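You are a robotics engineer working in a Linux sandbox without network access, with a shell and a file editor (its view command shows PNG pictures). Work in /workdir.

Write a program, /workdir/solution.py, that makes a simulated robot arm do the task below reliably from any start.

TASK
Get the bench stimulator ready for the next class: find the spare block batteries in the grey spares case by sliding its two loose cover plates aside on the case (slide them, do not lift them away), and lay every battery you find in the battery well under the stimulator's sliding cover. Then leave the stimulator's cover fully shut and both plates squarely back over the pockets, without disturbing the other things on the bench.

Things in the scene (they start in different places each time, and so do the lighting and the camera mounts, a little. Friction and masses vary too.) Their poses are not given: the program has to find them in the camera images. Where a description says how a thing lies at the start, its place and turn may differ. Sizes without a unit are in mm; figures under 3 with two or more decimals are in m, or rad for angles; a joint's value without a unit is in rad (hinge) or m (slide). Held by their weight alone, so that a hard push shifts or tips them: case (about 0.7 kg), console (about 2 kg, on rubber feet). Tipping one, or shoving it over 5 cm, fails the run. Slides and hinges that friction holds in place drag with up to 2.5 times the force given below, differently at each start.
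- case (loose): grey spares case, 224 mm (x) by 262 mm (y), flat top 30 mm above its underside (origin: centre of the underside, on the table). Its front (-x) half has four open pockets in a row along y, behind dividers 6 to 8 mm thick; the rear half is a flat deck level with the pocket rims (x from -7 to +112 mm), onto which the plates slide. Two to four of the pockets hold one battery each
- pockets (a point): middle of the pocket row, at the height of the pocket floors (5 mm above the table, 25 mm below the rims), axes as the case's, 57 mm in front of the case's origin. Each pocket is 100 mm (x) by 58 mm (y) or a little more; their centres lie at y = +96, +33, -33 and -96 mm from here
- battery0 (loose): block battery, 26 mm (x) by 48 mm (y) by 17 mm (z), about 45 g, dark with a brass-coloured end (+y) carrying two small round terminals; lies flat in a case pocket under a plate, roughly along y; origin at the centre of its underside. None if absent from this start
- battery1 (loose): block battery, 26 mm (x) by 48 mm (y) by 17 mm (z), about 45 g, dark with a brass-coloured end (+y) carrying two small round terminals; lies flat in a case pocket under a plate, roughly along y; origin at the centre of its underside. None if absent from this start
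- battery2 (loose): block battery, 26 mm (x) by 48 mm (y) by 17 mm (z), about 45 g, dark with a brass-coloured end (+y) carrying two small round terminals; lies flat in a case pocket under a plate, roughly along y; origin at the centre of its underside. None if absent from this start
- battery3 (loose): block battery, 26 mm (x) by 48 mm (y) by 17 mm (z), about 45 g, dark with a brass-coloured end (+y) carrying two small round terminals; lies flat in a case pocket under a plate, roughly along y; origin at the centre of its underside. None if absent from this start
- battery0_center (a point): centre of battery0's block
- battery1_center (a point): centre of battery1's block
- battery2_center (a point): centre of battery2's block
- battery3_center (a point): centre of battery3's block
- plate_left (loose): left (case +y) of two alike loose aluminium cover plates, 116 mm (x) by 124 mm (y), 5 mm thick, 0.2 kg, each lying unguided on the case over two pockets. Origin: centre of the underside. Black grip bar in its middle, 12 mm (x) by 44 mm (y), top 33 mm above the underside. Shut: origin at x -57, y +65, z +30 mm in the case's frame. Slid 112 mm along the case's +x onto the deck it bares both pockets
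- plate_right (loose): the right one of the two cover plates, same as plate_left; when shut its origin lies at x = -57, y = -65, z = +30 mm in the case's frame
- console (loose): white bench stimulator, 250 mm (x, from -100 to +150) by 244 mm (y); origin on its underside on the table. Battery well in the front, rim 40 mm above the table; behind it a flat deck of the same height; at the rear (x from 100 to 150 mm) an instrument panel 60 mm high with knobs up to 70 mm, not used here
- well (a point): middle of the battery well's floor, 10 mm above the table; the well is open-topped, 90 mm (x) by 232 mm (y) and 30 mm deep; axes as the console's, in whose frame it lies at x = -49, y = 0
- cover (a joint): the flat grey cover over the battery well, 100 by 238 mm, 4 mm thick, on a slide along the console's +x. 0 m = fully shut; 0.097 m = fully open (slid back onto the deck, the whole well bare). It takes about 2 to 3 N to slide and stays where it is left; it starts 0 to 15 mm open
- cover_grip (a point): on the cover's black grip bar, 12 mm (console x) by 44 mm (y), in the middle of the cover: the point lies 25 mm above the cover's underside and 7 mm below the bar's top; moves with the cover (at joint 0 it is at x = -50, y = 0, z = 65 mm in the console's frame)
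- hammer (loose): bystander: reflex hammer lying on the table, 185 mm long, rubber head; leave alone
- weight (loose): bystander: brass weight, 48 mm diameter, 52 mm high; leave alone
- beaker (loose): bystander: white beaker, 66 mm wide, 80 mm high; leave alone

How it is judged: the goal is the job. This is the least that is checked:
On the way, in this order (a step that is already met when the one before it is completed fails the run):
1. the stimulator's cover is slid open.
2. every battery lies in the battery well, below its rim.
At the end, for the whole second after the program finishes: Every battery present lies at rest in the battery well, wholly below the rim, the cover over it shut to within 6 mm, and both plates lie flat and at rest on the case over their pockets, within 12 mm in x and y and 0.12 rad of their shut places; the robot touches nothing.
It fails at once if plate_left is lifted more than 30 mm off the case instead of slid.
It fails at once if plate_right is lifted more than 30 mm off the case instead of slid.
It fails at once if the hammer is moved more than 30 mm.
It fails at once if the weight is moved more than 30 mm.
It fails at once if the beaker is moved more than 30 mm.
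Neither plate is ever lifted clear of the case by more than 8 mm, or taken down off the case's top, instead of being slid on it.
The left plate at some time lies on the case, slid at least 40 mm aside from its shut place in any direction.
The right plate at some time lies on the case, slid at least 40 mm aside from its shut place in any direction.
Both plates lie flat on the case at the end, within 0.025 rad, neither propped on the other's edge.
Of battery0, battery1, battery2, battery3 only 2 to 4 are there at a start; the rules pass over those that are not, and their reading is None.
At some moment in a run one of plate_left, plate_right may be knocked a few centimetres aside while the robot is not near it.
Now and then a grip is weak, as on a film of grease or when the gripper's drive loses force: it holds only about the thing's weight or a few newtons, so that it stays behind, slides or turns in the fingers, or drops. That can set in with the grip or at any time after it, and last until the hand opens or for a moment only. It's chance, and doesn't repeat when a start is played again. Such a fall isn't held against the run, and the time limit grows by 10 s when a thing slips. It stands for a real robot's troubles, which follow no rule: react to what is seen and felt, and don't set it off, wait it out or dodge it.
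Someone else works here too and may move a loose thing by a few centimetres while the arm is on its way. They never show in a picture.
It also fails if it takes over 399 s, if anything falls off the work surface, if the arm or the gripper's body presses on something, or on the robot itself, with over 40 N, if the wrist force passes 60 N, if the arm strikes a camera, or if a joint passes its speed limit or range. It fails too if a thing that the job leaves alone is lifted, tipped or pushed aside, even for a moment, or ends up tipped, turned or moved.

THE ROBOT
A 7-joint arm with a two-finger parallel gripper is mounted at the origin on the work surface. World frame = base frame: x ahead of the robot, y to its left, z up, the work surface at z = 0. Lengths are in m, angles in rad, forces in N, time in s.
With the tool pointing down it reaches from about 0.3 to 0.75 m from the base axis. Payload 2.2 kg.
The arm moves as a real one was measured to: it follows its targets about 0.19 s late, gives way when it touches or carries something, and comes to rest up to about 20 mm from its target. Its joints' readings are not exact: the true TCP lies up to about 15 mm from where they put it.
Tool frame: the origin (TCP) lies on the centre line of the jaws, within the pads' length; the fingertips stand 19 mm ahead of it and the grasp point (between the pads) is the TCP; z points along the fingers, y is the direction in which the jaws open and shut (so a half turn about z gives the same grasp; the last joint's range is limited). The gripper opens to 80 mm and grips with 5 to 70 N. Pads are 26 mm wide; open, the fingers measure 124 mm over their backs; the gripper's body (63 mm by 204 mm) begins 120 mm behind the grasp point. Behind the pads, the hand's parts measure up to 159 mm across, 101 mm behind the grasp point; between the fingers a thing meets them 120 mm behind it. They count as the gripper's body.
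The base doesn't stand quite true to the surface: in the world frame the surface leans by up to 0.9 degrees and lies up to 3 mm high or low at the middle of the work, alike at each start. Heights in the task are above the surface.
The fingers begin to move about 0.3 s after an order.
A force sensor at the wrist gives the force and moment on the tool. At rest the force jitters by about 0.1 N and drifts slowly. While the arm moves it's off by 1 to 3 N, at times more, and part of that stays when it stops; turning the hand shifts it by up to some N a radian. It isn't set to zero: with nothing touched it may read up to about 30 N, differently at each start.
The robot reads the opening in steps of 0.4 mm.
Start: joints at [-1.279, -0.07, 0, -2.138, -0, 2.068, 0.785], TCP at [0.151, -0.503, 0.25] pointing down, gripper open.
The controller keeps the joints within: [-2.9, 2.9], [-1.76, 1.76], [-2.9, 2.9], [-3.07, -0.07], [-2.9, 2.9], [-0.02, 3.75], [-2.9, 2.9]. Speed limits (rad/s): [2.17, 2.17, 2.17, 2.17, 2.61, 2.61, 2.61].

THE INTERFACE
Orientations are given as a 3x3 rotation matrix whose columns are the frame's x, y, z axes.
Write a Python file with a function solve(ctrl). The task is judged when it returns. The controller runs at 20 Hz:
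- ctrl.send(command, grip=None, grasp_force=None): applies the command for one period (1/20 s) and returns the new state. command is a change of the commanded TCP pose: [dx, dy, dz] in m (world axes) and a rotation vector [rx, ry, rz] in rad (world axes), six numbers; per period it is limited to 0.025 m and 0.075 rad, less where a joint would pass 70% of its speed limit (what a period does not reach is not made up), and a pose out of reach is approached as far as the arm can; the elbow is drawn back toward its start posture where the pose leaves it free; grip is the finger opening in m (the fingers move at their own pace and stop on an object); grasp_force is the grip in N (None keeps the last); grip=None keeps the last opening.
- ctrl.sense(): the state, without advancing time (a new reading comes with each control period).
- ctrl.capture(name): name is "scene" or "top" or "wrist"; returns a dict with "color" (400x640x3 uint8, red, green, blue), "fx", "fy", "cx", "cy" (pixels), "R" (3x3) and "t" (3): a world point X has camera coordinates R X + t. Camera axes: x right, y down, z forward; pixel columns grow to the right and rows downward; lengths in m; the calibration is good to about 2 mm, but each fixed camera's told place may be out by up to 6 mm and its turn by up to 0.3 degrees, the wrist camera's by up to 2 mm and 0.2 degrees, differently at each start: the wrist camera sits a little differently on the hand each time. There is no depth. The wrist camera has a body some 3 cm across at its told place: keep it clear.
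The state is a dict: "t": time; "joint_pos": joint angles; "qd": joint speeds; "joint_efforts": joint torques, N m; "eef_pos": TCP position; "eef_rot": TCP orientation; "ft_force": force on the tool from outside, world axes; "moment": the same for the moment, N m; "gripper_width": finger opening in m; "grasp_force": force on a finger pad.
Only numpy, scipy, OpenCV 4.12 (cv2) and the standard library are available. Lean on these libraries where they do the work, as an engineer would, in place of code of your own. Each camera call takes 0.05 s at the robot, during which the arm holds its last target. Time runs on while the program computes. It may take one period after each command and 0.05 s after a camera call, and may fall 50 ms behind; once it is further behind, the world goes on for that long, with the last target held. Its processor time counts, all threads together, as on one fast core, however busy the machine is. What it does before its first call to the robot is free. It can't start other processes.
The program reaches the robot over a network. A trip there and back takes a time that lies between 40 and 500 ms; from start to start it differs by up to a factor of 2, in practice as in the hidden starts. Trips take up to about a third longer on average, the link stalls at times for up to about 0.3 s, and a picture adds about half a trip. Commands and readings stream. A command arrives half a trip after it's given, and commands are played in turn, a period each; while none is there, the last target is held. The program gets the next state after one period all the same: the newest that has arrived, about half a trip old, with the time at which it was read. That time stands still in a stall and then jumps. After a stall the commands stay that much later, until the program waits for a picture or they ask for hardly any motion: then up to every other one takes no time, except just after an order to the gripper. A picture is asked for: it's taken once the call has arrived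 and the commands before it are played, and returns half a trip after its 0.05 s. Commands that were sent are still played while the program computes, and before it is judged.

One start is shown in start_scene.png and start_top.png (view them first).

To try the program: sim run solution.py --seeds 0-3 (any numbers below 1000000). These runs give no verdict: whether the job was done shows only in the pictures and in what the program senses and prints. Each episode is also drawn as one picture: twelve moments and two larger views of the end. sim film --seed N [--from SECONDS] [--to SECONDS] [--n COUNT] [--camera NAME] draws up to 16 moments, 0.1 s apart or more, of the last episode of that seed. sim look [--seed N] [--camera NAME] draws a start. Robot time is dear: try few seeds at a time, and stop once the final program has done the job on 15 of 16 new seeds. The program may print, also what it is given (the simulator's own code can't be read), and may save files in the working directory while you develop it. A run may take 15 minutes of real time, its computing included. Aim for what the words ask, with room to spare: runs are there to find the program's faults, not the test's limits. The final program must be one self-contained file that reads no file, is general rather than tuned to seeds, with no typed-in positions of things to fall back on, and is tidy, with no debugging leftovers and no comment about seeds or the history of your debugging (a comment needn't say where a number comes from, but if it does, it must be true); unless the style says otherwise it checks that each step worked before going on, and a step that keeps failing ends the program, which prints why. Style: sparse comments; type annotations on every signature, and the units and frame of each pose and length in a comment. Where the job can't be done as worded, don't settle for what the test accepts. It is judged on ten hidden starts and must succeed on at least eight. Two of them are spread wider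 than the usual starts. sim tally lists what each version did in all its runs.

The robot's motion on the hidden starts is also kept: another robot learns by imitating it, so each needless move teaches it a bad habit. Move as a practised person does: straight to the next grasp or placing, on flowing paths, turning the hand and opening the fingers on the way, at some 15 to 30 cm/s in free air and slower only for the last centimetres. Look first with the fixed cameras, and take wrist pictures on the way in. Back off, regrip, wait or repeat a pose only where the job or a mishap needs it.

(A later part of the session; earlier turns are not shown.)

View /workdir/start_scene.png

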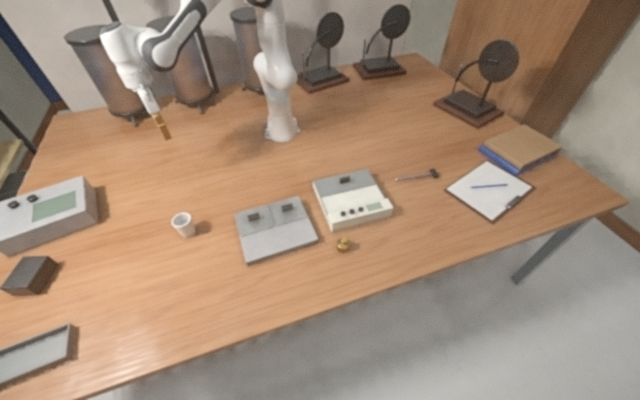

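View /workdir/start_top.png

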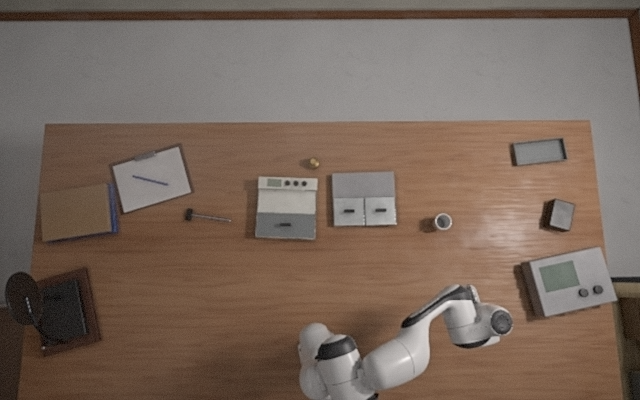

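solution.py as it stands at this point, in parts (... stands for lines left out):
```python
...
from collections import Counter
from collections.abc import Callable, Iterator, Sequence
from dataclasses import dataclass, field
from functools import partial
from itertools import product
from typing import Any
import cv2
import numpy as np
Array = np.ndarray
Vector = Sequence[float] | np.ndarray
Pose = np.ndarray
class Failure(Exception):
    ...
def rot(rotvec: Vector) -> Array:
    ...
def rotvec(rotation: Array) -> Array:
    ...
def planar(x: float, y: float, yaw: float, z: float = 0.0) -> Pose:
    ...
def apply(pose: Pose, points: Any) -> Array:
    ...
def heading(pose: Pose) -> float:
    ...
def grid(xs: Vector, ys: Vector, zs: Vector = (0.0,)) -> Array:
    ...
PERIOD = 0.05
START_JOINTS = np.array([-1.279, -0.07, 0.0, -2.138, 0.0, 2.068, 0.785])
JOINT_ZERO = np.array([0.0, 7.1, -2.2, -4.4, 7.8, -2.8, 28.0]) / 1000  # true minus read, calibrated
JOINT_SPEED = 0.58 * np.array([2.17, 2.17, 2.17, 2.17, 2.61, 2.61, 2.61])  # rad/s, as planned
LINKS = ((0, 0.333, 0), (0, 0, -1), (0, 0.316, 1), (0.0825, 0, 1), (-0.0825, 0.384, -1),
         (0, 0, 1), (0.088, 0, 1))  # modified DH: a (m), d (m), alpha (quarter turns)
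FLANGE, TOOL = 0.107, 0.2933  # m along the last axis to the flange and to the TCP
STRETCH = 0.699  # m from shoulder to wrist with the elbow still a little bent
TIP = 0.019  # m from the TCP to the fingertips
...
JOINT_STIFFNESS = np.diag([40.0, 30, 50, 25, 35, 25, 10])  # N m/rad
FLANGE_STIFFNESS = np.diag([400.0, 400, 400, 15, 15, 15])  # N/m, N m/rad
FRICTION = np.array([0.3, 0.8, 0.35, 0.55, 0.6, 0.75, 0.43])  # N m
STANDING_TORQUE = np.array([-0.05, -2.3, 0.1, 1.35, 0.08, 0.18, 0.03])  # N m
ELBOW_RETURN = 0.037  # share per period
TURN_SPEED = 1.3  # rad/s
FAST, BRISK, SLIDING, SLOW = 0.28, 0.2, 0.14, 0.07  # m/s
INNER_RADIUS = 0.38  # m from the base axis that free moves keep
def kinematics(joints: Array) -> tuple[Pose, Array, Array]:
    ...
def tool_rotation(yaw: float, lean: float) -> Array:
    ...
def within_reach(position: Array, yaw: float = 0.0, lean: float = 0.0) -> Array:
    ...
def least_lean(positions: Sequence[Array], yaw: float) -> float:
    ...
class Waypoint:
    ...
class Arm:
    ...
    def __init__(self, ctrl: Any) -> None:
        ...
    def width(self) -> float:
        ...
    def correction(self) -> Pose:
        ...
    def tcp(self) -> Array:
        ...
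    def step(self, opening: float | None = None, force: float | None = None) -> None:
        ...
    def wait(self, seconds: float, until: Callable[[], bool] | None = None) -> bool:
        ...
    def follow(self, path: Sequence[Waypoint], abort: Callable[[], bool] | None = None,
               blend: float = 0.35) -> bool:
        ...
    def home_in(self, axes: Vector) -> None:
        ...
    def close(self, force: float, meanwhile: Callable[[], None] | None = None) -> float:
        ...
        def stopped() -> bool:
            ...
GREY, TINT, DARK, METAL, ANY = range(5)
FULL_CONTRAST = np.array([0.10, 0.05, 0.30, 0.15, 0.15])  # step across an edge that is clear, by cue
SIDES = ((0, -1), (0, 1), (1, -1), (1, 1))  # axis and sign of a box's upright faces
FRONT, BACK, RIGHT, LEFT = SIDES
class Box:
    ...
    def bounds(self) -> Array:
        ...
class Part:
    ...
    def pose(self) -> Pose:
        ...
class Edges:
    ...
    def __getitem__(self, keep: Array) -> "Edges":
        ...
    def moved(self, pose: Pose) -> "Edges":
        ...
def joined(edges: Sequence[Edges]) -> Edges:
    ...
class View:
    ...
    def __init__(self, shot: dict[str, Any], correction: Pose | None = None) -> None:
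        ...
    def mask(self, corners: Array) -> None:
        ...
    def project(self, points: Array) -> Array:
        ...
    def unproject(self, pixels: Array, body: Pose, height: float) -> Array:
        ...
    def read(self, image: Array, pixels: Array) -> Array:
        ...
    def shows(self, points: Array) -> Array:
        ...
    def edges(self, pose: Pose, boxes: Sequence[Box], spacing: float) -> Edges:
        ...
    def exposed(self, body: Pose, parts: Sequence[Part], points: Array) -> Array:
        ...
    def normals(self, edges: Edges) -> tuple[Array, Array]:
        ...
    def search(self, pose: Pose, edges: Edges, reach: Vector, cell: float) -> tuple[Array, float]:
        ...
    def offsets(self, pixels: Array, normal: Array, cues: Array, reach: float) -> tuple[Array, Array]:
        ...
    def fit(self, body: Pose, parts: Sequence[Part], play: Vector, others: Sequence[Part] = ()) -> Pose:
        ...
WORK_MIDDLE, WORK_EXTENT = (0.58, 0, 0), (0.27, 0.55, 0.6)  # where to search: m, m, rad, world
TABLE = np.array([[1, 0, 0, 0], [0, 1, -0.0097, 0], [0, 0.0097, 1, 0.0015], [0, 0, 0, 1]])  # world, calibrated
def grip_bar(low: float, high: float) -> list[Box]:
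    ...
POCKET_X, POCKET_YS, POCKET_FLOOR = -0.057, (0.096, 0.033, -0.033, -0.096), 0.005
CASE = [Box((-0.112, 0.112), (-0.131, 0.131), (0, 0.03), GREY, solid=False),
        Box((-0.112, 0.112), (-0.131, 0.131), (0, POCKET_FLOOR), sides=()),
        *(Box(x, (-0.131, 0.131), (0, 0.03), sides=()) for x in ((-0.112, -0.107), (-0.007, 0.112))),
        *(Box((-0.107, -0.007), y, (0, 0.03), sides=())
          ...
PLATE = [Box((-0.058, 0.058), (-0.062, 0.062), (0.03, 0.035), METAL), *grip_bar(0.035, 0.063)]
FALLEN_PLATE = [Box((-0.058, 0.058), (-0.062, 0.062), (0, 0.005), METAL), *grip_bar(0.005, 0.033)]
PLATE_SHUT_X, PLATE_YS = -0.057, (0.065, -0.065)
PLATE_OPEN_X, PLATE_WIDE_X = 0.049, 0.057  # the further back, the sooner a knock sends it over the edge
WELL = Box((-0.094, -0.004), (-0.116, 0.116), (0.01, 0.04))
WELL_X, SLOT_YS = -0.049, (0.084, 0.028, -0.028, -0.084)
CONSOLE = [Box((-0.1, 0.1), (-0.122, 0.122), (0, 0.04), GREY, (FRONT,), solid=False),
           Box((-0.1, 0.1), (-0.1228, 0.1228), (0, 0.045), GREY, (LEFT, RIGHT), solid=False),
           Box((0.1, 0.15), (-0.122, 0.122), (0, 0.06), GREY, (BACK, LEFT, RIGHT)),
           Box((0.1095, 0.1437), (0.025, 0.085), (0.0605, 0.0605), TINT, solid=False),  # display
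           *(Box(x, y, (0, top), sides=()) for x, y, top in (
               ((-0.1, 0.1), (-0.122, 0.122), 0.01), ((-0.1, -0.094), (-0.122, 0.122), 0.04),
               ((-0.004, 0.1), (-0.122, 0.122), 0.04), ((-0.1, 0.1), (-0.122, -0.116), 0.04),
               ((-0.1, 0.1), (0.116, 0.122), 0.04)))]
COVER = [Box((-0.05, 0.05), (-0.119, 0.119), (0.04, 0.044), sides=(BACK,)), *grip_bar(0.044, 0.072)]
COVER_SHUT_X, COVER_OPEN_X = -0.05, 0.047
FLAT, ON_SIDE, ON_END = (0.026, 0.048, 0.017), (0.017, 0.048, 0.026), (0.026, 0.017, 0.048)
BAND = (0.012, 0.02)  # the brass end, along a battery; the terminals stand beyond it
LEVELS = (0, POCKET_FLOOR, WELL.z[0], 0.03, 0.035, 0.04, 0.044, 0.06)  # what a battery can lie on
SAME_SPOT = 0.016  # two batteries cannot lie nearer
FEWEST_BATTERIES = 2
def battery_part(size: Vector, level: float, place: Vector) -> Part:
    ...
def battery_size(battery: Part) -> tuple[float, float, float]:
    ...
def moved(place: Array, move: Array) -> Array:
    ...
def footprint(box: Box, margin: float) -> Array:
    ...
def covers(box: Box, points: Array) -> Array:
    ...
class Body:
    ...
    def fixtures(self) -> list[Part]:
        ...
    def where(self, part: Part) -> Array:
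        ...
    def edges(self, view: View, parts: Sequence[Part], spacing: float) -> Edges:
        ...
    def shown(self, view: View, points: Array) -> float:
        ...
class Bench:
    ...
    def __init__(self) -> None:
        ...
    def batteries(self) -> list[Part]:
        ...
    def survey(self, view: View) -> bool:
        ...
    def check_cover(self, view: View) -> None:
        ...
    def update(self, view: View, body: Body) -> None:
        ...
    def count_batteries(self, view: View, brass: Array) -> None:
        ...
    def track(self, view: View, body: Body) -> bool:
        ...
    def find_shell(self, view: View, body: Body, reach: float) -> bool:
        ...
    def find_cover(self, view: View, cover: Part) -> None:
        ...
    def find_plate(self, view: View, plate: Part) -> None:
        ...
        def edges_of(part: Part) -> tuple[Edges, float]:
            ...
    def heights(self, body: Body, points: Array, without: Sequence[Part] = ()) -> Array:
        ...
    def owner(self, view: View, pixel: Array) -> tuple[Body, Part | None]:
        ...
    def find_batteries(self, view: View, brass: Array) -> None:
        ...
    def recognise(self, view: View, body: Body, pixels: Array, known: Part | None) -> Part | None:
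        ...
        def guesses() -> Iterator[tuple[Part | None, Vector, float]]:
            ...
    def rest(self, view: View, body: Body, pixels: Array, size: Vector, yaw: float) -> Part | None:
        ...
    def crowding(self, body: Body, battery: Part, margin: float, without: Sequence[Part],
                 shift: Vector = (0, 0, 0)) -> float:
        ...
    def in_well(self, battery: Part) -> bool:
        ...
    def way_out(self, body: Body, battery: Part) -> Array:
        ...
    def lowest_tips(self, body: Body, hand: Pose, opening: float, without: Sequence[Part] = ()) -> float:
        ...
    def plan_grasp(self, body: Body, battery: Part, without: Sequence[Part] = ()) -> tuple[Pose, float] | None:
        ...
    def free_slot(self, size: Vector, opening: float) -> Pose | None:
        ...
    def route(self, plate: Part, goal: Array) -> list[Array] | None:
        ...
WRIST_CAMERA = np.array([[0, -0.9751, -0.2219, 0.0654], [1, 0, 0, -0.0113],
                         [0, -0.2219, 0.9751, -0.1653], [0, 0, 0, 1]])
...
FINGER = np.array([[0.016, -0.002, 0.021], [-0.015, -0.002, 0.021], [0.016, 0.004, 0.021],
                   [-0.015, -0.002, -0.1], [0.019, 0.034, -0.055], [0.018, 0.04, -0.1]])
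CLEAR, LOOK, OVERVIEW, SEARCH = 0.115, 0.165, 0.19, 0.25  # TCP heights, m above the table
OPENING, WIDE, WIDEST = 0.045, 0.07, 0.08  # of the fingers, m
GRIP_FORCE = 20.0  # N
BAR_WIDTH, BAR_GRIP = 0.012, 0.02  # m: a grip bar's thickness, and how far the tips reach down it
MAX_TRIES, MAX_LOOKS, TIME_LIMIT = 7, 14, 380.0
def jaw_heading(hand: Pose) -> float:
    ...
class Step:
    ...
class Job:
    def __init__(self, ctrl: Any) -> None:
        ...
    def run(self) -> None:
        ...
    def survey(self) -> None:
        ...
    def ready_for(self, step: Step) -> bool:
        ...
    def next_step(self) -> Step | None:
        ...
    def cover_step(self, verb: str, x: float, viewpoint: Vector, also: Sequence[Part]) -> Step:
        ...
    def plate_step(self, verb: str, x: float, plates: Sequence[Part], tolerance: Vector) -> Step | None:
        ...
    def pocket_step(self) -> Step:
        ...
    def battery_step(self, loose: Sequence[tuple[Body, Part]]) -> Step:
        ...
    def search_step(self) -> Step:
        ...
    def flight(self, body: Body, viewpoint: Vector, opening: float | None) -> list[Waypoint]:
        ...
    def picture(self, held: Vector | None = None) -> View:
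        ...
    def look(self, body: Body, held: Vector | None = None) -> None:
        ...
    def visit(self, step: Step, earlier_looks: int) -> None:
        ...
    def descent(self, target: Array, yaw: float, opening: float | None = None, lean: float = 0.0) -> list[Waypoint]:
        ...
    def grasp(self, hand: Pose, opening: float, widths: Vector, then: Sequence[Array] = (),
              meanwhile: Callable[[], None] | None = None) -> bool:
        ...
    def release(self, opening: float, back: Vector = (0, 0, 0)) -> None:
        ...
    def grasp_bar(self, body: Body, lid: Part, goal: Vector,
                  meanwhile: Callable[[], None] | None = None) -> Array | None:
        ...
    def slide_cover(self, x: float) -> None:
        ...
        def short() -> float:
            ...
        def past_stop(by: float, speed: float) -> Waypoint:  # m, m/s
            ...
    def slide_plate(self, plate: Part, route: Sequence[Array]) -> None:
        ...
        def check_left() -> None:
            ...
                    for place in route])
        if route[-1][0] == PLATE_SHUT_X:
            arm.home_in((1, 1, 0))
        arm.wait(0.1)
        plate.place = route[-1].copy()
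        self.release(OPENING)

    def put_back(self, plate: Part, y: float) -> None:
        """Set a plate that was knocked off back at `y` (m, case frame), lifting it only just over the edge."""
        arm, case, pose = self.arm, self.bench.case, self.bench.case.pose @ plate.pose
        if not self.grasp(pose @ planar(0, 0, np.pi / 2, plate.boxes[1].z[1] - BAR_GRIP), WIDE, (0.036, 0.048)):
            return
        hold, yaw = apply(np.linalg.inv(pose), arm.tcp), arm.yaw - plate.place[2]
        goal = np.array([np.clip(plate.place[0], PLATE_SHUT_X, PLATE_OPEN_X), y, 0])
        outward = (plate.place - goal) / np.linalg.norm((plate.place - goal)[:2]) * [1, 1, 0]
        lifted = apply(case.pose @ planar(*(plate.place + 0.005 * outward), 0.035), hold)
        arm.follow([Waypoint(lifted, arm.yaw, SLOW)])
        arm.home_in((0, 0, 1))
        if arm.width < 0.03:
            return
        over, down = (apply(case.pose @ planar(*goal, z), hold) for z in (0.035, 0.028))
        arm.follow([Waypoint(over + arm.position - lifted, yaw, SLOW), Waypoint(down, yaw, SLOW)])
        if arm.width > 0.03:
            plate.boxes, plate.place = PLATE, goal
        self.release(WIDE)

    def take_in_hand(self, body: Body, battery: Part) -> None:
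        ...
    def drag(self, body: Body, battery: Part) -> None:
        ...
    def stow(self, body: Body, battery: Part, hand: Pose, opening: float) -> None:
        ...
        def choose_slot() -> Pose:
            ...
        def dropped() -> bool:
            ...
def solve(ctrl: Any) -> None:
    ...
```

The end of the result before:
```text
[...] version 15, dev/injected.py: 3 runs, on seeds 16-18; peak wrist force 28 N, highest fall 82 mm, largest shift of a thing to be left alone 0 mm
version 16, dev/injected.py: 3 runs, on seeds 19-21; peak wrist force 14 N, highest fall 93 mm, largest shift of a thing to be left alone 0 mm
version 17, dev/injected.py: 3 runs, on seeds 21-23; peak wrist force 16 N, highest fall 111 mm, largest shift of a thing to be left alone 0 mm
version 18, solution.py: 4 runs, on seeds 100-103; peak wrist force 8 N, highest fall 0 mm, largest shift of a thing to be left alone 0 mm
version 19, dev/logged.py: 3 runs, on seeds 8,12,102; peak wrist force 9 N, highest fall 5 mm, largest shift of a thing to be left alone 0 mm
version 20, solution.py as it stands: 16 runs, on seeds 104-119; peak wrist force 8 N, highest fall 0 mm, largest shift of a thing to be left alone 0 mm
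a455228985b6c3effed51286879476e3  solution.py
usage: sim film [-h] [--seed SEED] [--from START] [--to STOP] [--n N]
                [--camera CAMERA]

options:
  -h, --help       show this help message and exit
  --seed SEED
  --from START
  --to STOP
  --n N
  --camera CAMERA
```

```bash
cd /workdir && sim film --seed 119 --from 54 --to 62 --n 12 --camera wrist; sim film --seed 104 --from 55 --to 67 --n 12 --camera wrist
```

```text
picture: /workdir/pics/part_3_119.png
picture: /workdir/pics/part_4_104.png
```

View /workdir/pics/part_3_119.png

View /workdir/pics/part_4_104.png

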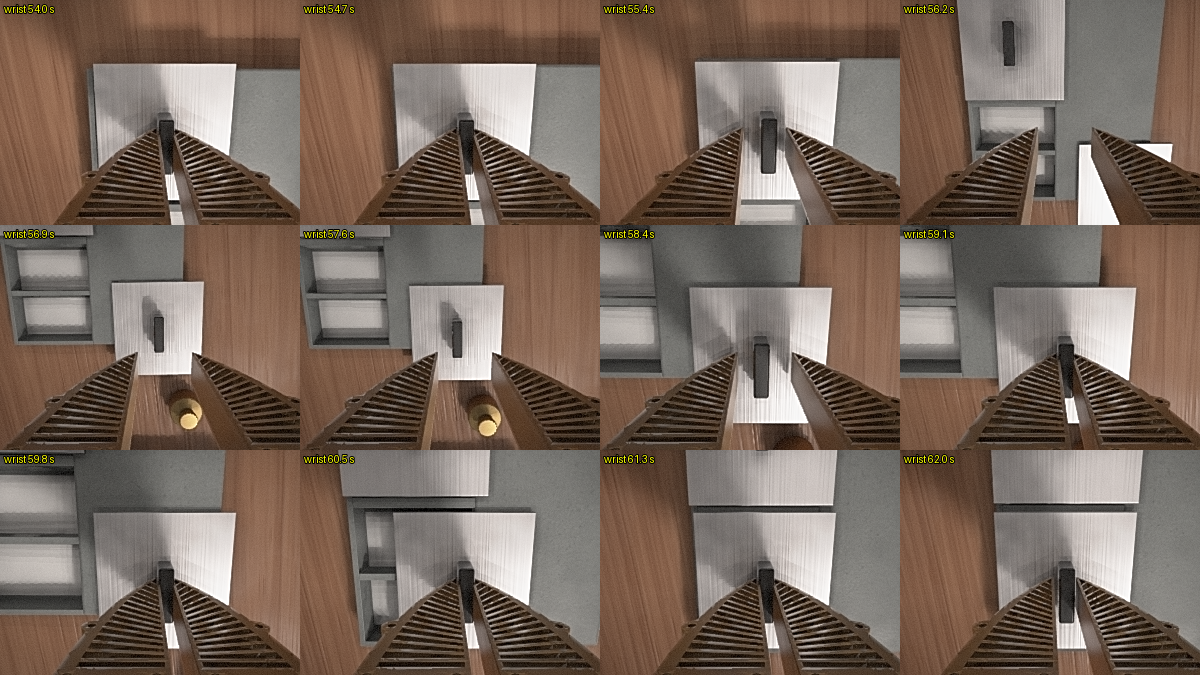

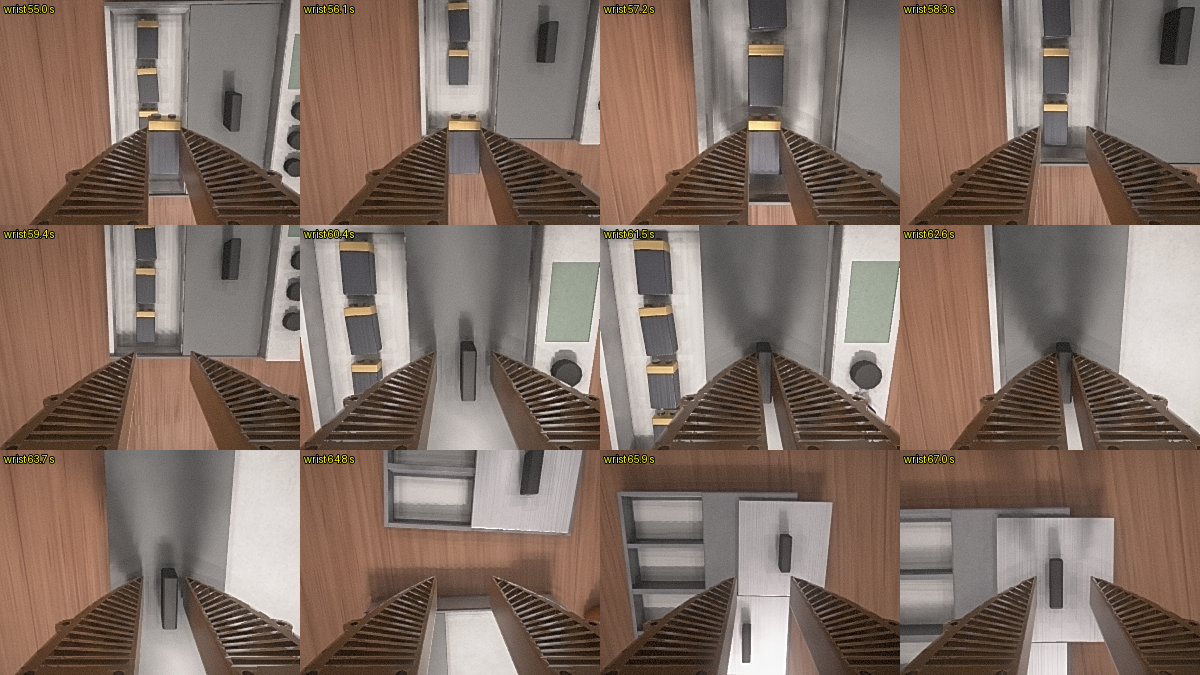

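```bash
cd /workdir && cat > dev/sheet.py <<'E'
import subprocess,cv2,numpy as np,re
T={104:62,105:59.5,106:51,107:42,108:53.5,109:43.5,110:42.5,111:39,112:68,113:49.5,114:41,115:62,116:40,117:41,118:57.5,119:42.5}
tiles=[]
for s,t in T.items():
    o=subprocess.run(f"sim film --seed {s} --from {t} --to {t+0.1} --n 1 --camera top",shell=True,capture_output=True,text=True).stdout
    p=re.search(r'(/\S+png)',o).group(1); im=cv2.imread(p); print(s,im.shape,p)
    tiles.append((s,p))
import pickle; pickle.dump(tiles,open('data/tiles.pkl','wb'))
E
python3 dev/sheet.py
```

```text
104 (450, 1200, 3) /workdir/pics/part_5_104.png
105 (450, 1200, 3) /workdir/pics/part_6_105.png
106 (450, 1200, 3) /workdir/pics/part_7_106.png
107 (450, 1200, 3) /workdir/pics/part_8_107.png
108 (450, 1200, 3) /workdir/pics/part_9_108.png
109 (450, 1200, 3) /workdir/pics/part_10_109.png
110 (450, 1200, 3) /workdir/pics/part_11_110.png
111 (450, 1200, 3) /workdir/pics/part_12_111.png
112 (450, 1200, 3) /workdir/pics/part_13_112.png
113 (450, 1200, 3) /workdir/pics/part_14_113.png
114 (450, 1200, 3) /workdir/pics/part_15_114.png
115 (450, 1200, 3) /workdir/pics/part_16_115.png
116 (450, 1200, 3) /workdir/pics/part_17_116.png
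117 (450, 1200, 3) /workdir/pics/part_18_117.png
118 (450, 1200, 3) /workdir/pics/part_19_118.png
119 (450, 1200, 3) /workdir/pics/part_20_119.png
```

```bash
cd /workdir && python3 - <<'E'
import pickle,cv2,numpy as np
t=pickle.load(open('data/tiles.pkl','rb'));o=[]
for s,p in t:
    im=cv2.imread(p)[150:320,160:440]; im=cv2.resize(im,None,fx=1.6,fy=1.6,interpolation=cv2.INTER_CUBIC)
    cv2.putText(im,str(s),(4,18),0,.6,(0,255,255),2);o.append(im)
cv2.imwrite('pics/sheet.png',np.vstack([np.hstack(o[i:i+4]) for i in range(0,16,4)]))
E
```

View /workdir/pics/sheet.png

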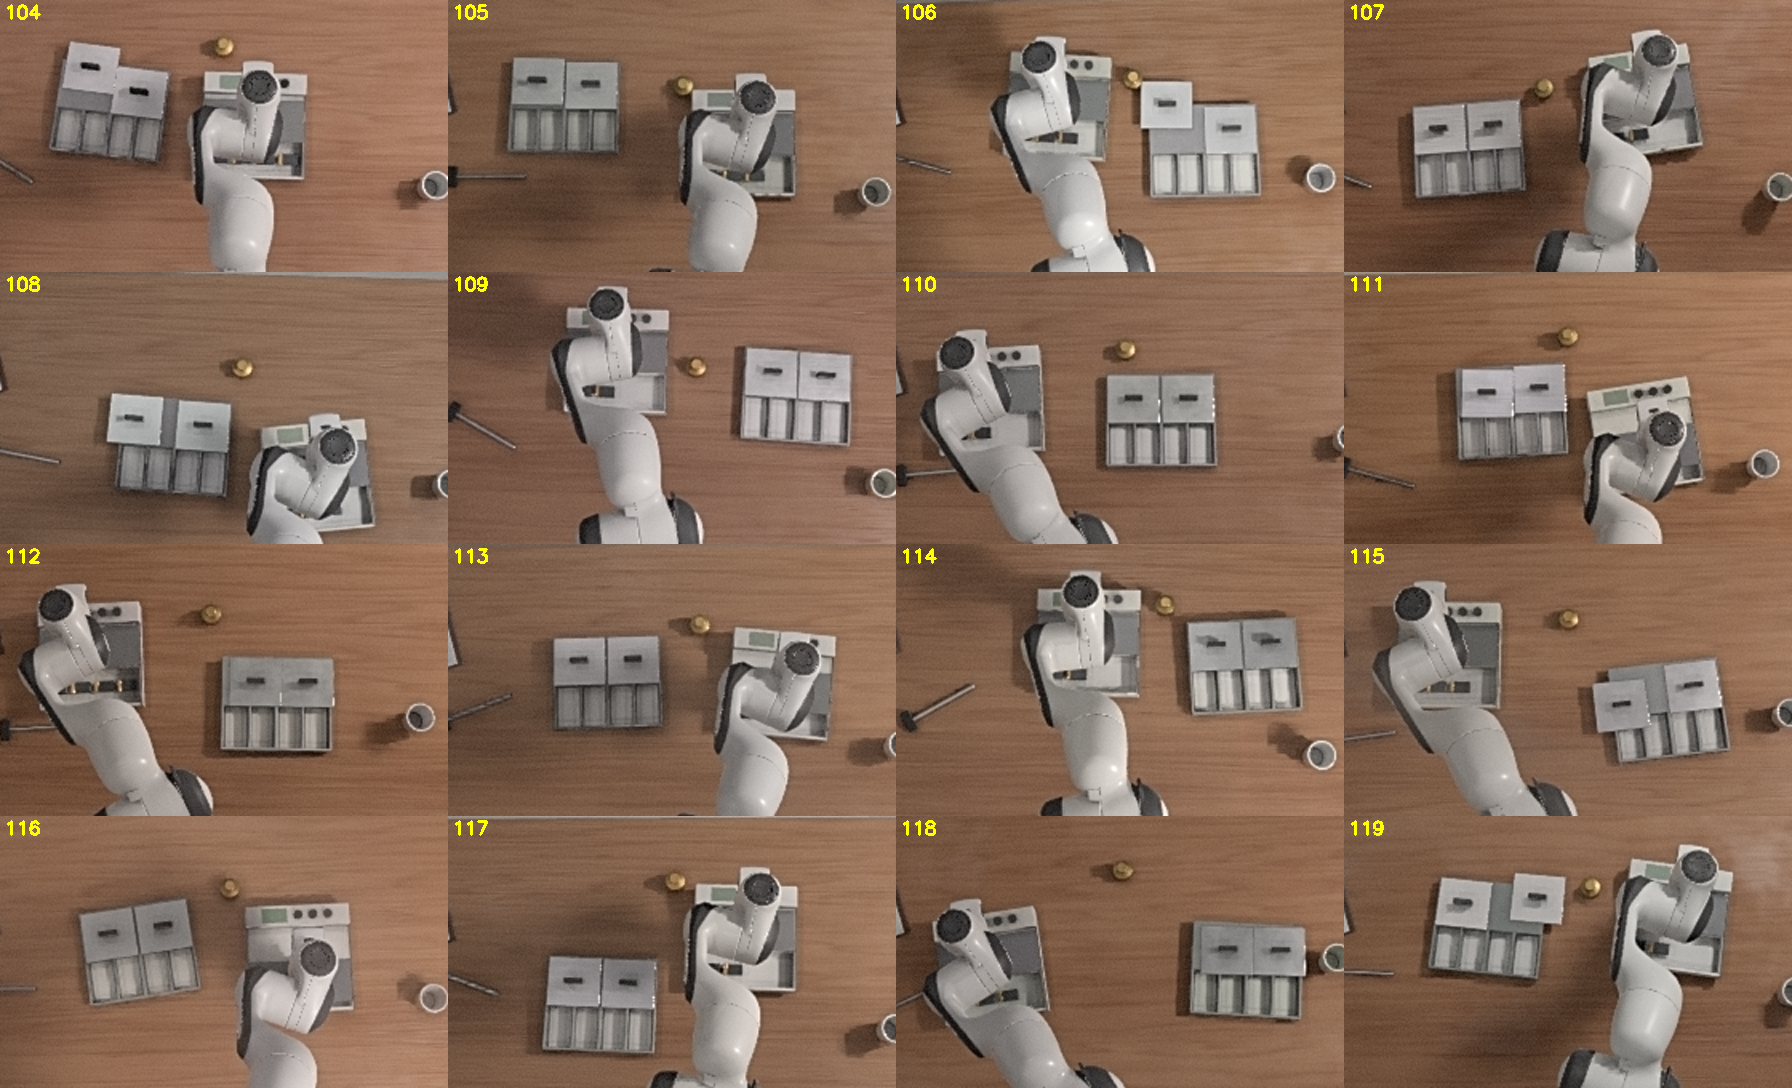

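```bash
cd /workdir && python3 - <<'E'
import ast,re
s=open('solution.py').read();t=ast.parse(s)
bad=[n.name for n in ast.walk(t) if isinstance(n,ast.FunctionDef) and (n.returns is None or any(a.annotation is None and a.arg not in('self','cls') for a in n.args.args+n.args.kwonlyargs))]
print('unannotated',bad,'maxlen',max(map(len,s.splitlines())))
print([l for l in s.splitlines() if re.search(r'seed|debug|open\(|pickle|imwrite|print\(|^import|^from',l,re.I)])
E
grep -c knocked <(tail -n 100 dev/final.txt); md5sum solution.py; sed -n 1,30p solution.py; grep -n "def put_back" -A32 solution.py
```

```text
unannotated [] maxlen 118
['from collections import Counter', 'from collections.abc import Callable, Iterator, Sequence', 'from dataclasses import dataclass, field', 'from functools import partial', 'from itertools import product', 'from typing import Any', 'import cv2', 'import numpy as np', 'def footprint(box: Box, margin: float) -> Array:', '                        or body.shown(view, apply(old.pose, footprint(end, 0.003) + [0, 0, end.z[1]])) == 1):', '            under = self.heights(body, apply(battery.pose, footprint(box, -0.005)), body.fixtures).max()', '            under = self.heights(body, apply(battery.pose, footprint(battery.boxes[0], -0.006)), self.batteries)', '        points = apply(battery.pose, footprint(box, margin) + shift)', '        covered = self.heights(body, apply(battery.pose, footprint(box, -0.003)), without).max() > high[2]', '            outline = apply(np.linalg.inv(hand), footprint(box, 0))', '            if self.heights(self.console, apply(planar(*place), footprint(box, 0.0039))).max() <= WELL.z[0]:', '        obstacle = apply(other.pose, footprint(PLATE[0], -0.002))', '        print(f"Stopped: {failure}")', '        print("Done: the batteries are in the well, the cover and both plates are shut.")']
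15
a455228985b6c3effed51286879476e3  solution.py
"""Move the spare batteries from the case into the stimulator's well and shut everything again.

Lengths are in m, angles in rad, forces in N, times in s. "World" is the robot's base frame.
A Pose is a 4x4 matrix. A place is (x, y, yaw) in the frame of the body (case or console)
that a part lies on; heights in those frames are above the table.
"""
from collections import Counter
from collections.abc import Callable, Iterator, Sequence
from dataclasses import dataclass, field
from functools import partial
from itertools import product
from typing import Any

import cv2
import numpy as np

Array = np.ndarray
Vector = Sequence[float] | np.ndarray
Pose = np.ndarray


class Failure(Exception):
    """The job cannot be completed."""


def rot(rotvec: Vector) -> Array:
    return cv2.Rodrigues(np.asarray(rotvec, float))[0]


def rotvec(rotation: Array) -> Array:
1182:    def put_back(self, plate: Part, y: float) -> None:
1183-        """Set a plate that was knocked off back at `y` (m, case frame), lifting it only just over the edge."""
1184-        arm, case, pose = self.arm, self.bench.case, self.bench.case.pose @ plate.pose
1185-        if not self.grasp(pose @ planar(0, 0, np.pi / 2, plate.boxes[1].z[1] - BAR_GRIP), WIDE, (0.036, 0.048)):
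1186-            return
1187-        hold, yaw = apply(np.linalg.inv(pose), arm.tcp), arm.yaw - plate.place[2]
1188-        goal = np.array([np.clip(plate.place[0], PLATE_SHUT_X, PLATE_OPEN_X), y, 0])
1189-        outward = (plate.place - goal) / np.linalg.norm((plate.place - goal)[:2]) * [1, 1, 0]
1190-        lifted = apply(case.pose @ planar(*(plate.place + 0.005 * outward), 0.035), hold)
1191-        arm.follow([Waypoint(lifted, arm.yaw, SLOW)])
1192-        arm.home_in((0, 0, 1))
1193-        if arm.width < 0.03:
1194-            return
1195-        over, down = (apply(case.pose @ planar(*goal, z), hold) for z in (0.035, 0.028))
1196-        arm.follow([Waypoint(over + arm.position - lifted, yaw, SLOW), Waypoint(down, yaw, SLOW)])
1197-        if arm.width > 0.03:
1198-            plate.boxes, plate.place = PLATE, goal
1199-        self.release(WIDE)
1200-
1201-    def take_in_hand(self, body: Body, battery: Part) -> None:
1202-        """From here on the battery counts as missing until it is laid down or seen again."""
1203-        body.batteries.remove(battery)
1204-        self.last_had, self.searches = body.where(battery), 0
1205-
1206-    def drag(self, body: Body, battery: Part) -> None:
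1207-        """Draw a battery into the clear and square it up, or lay it down, with the shut fingertips on its top."""
1208-        arm, shift, pose = self.arm, self.bench.way_out(body, battery), body.pose @ battery.pose
1209-        self.take_in_hand(body, battery)
1210-        start = np.array([0, 0, battery.boxes[0].z[1] + TIP - 0.008]) + 0.15 * shift
1211-        end = start + shift * (1 + 0.008 / np.linalg.norm(shift))  # the arm gives way to the friction
1212-        twist = np.clip(np.arctan(np.tan(battery.place[2])), -0.4, 0.4)
1213-        arm.follow(self.descent(apply(pose, start), jaw_heading(pose), 0.0))
1214-        arm.follow([Waypoint(apply(pose, end), arm.yaw - twist, SLOW)])
```

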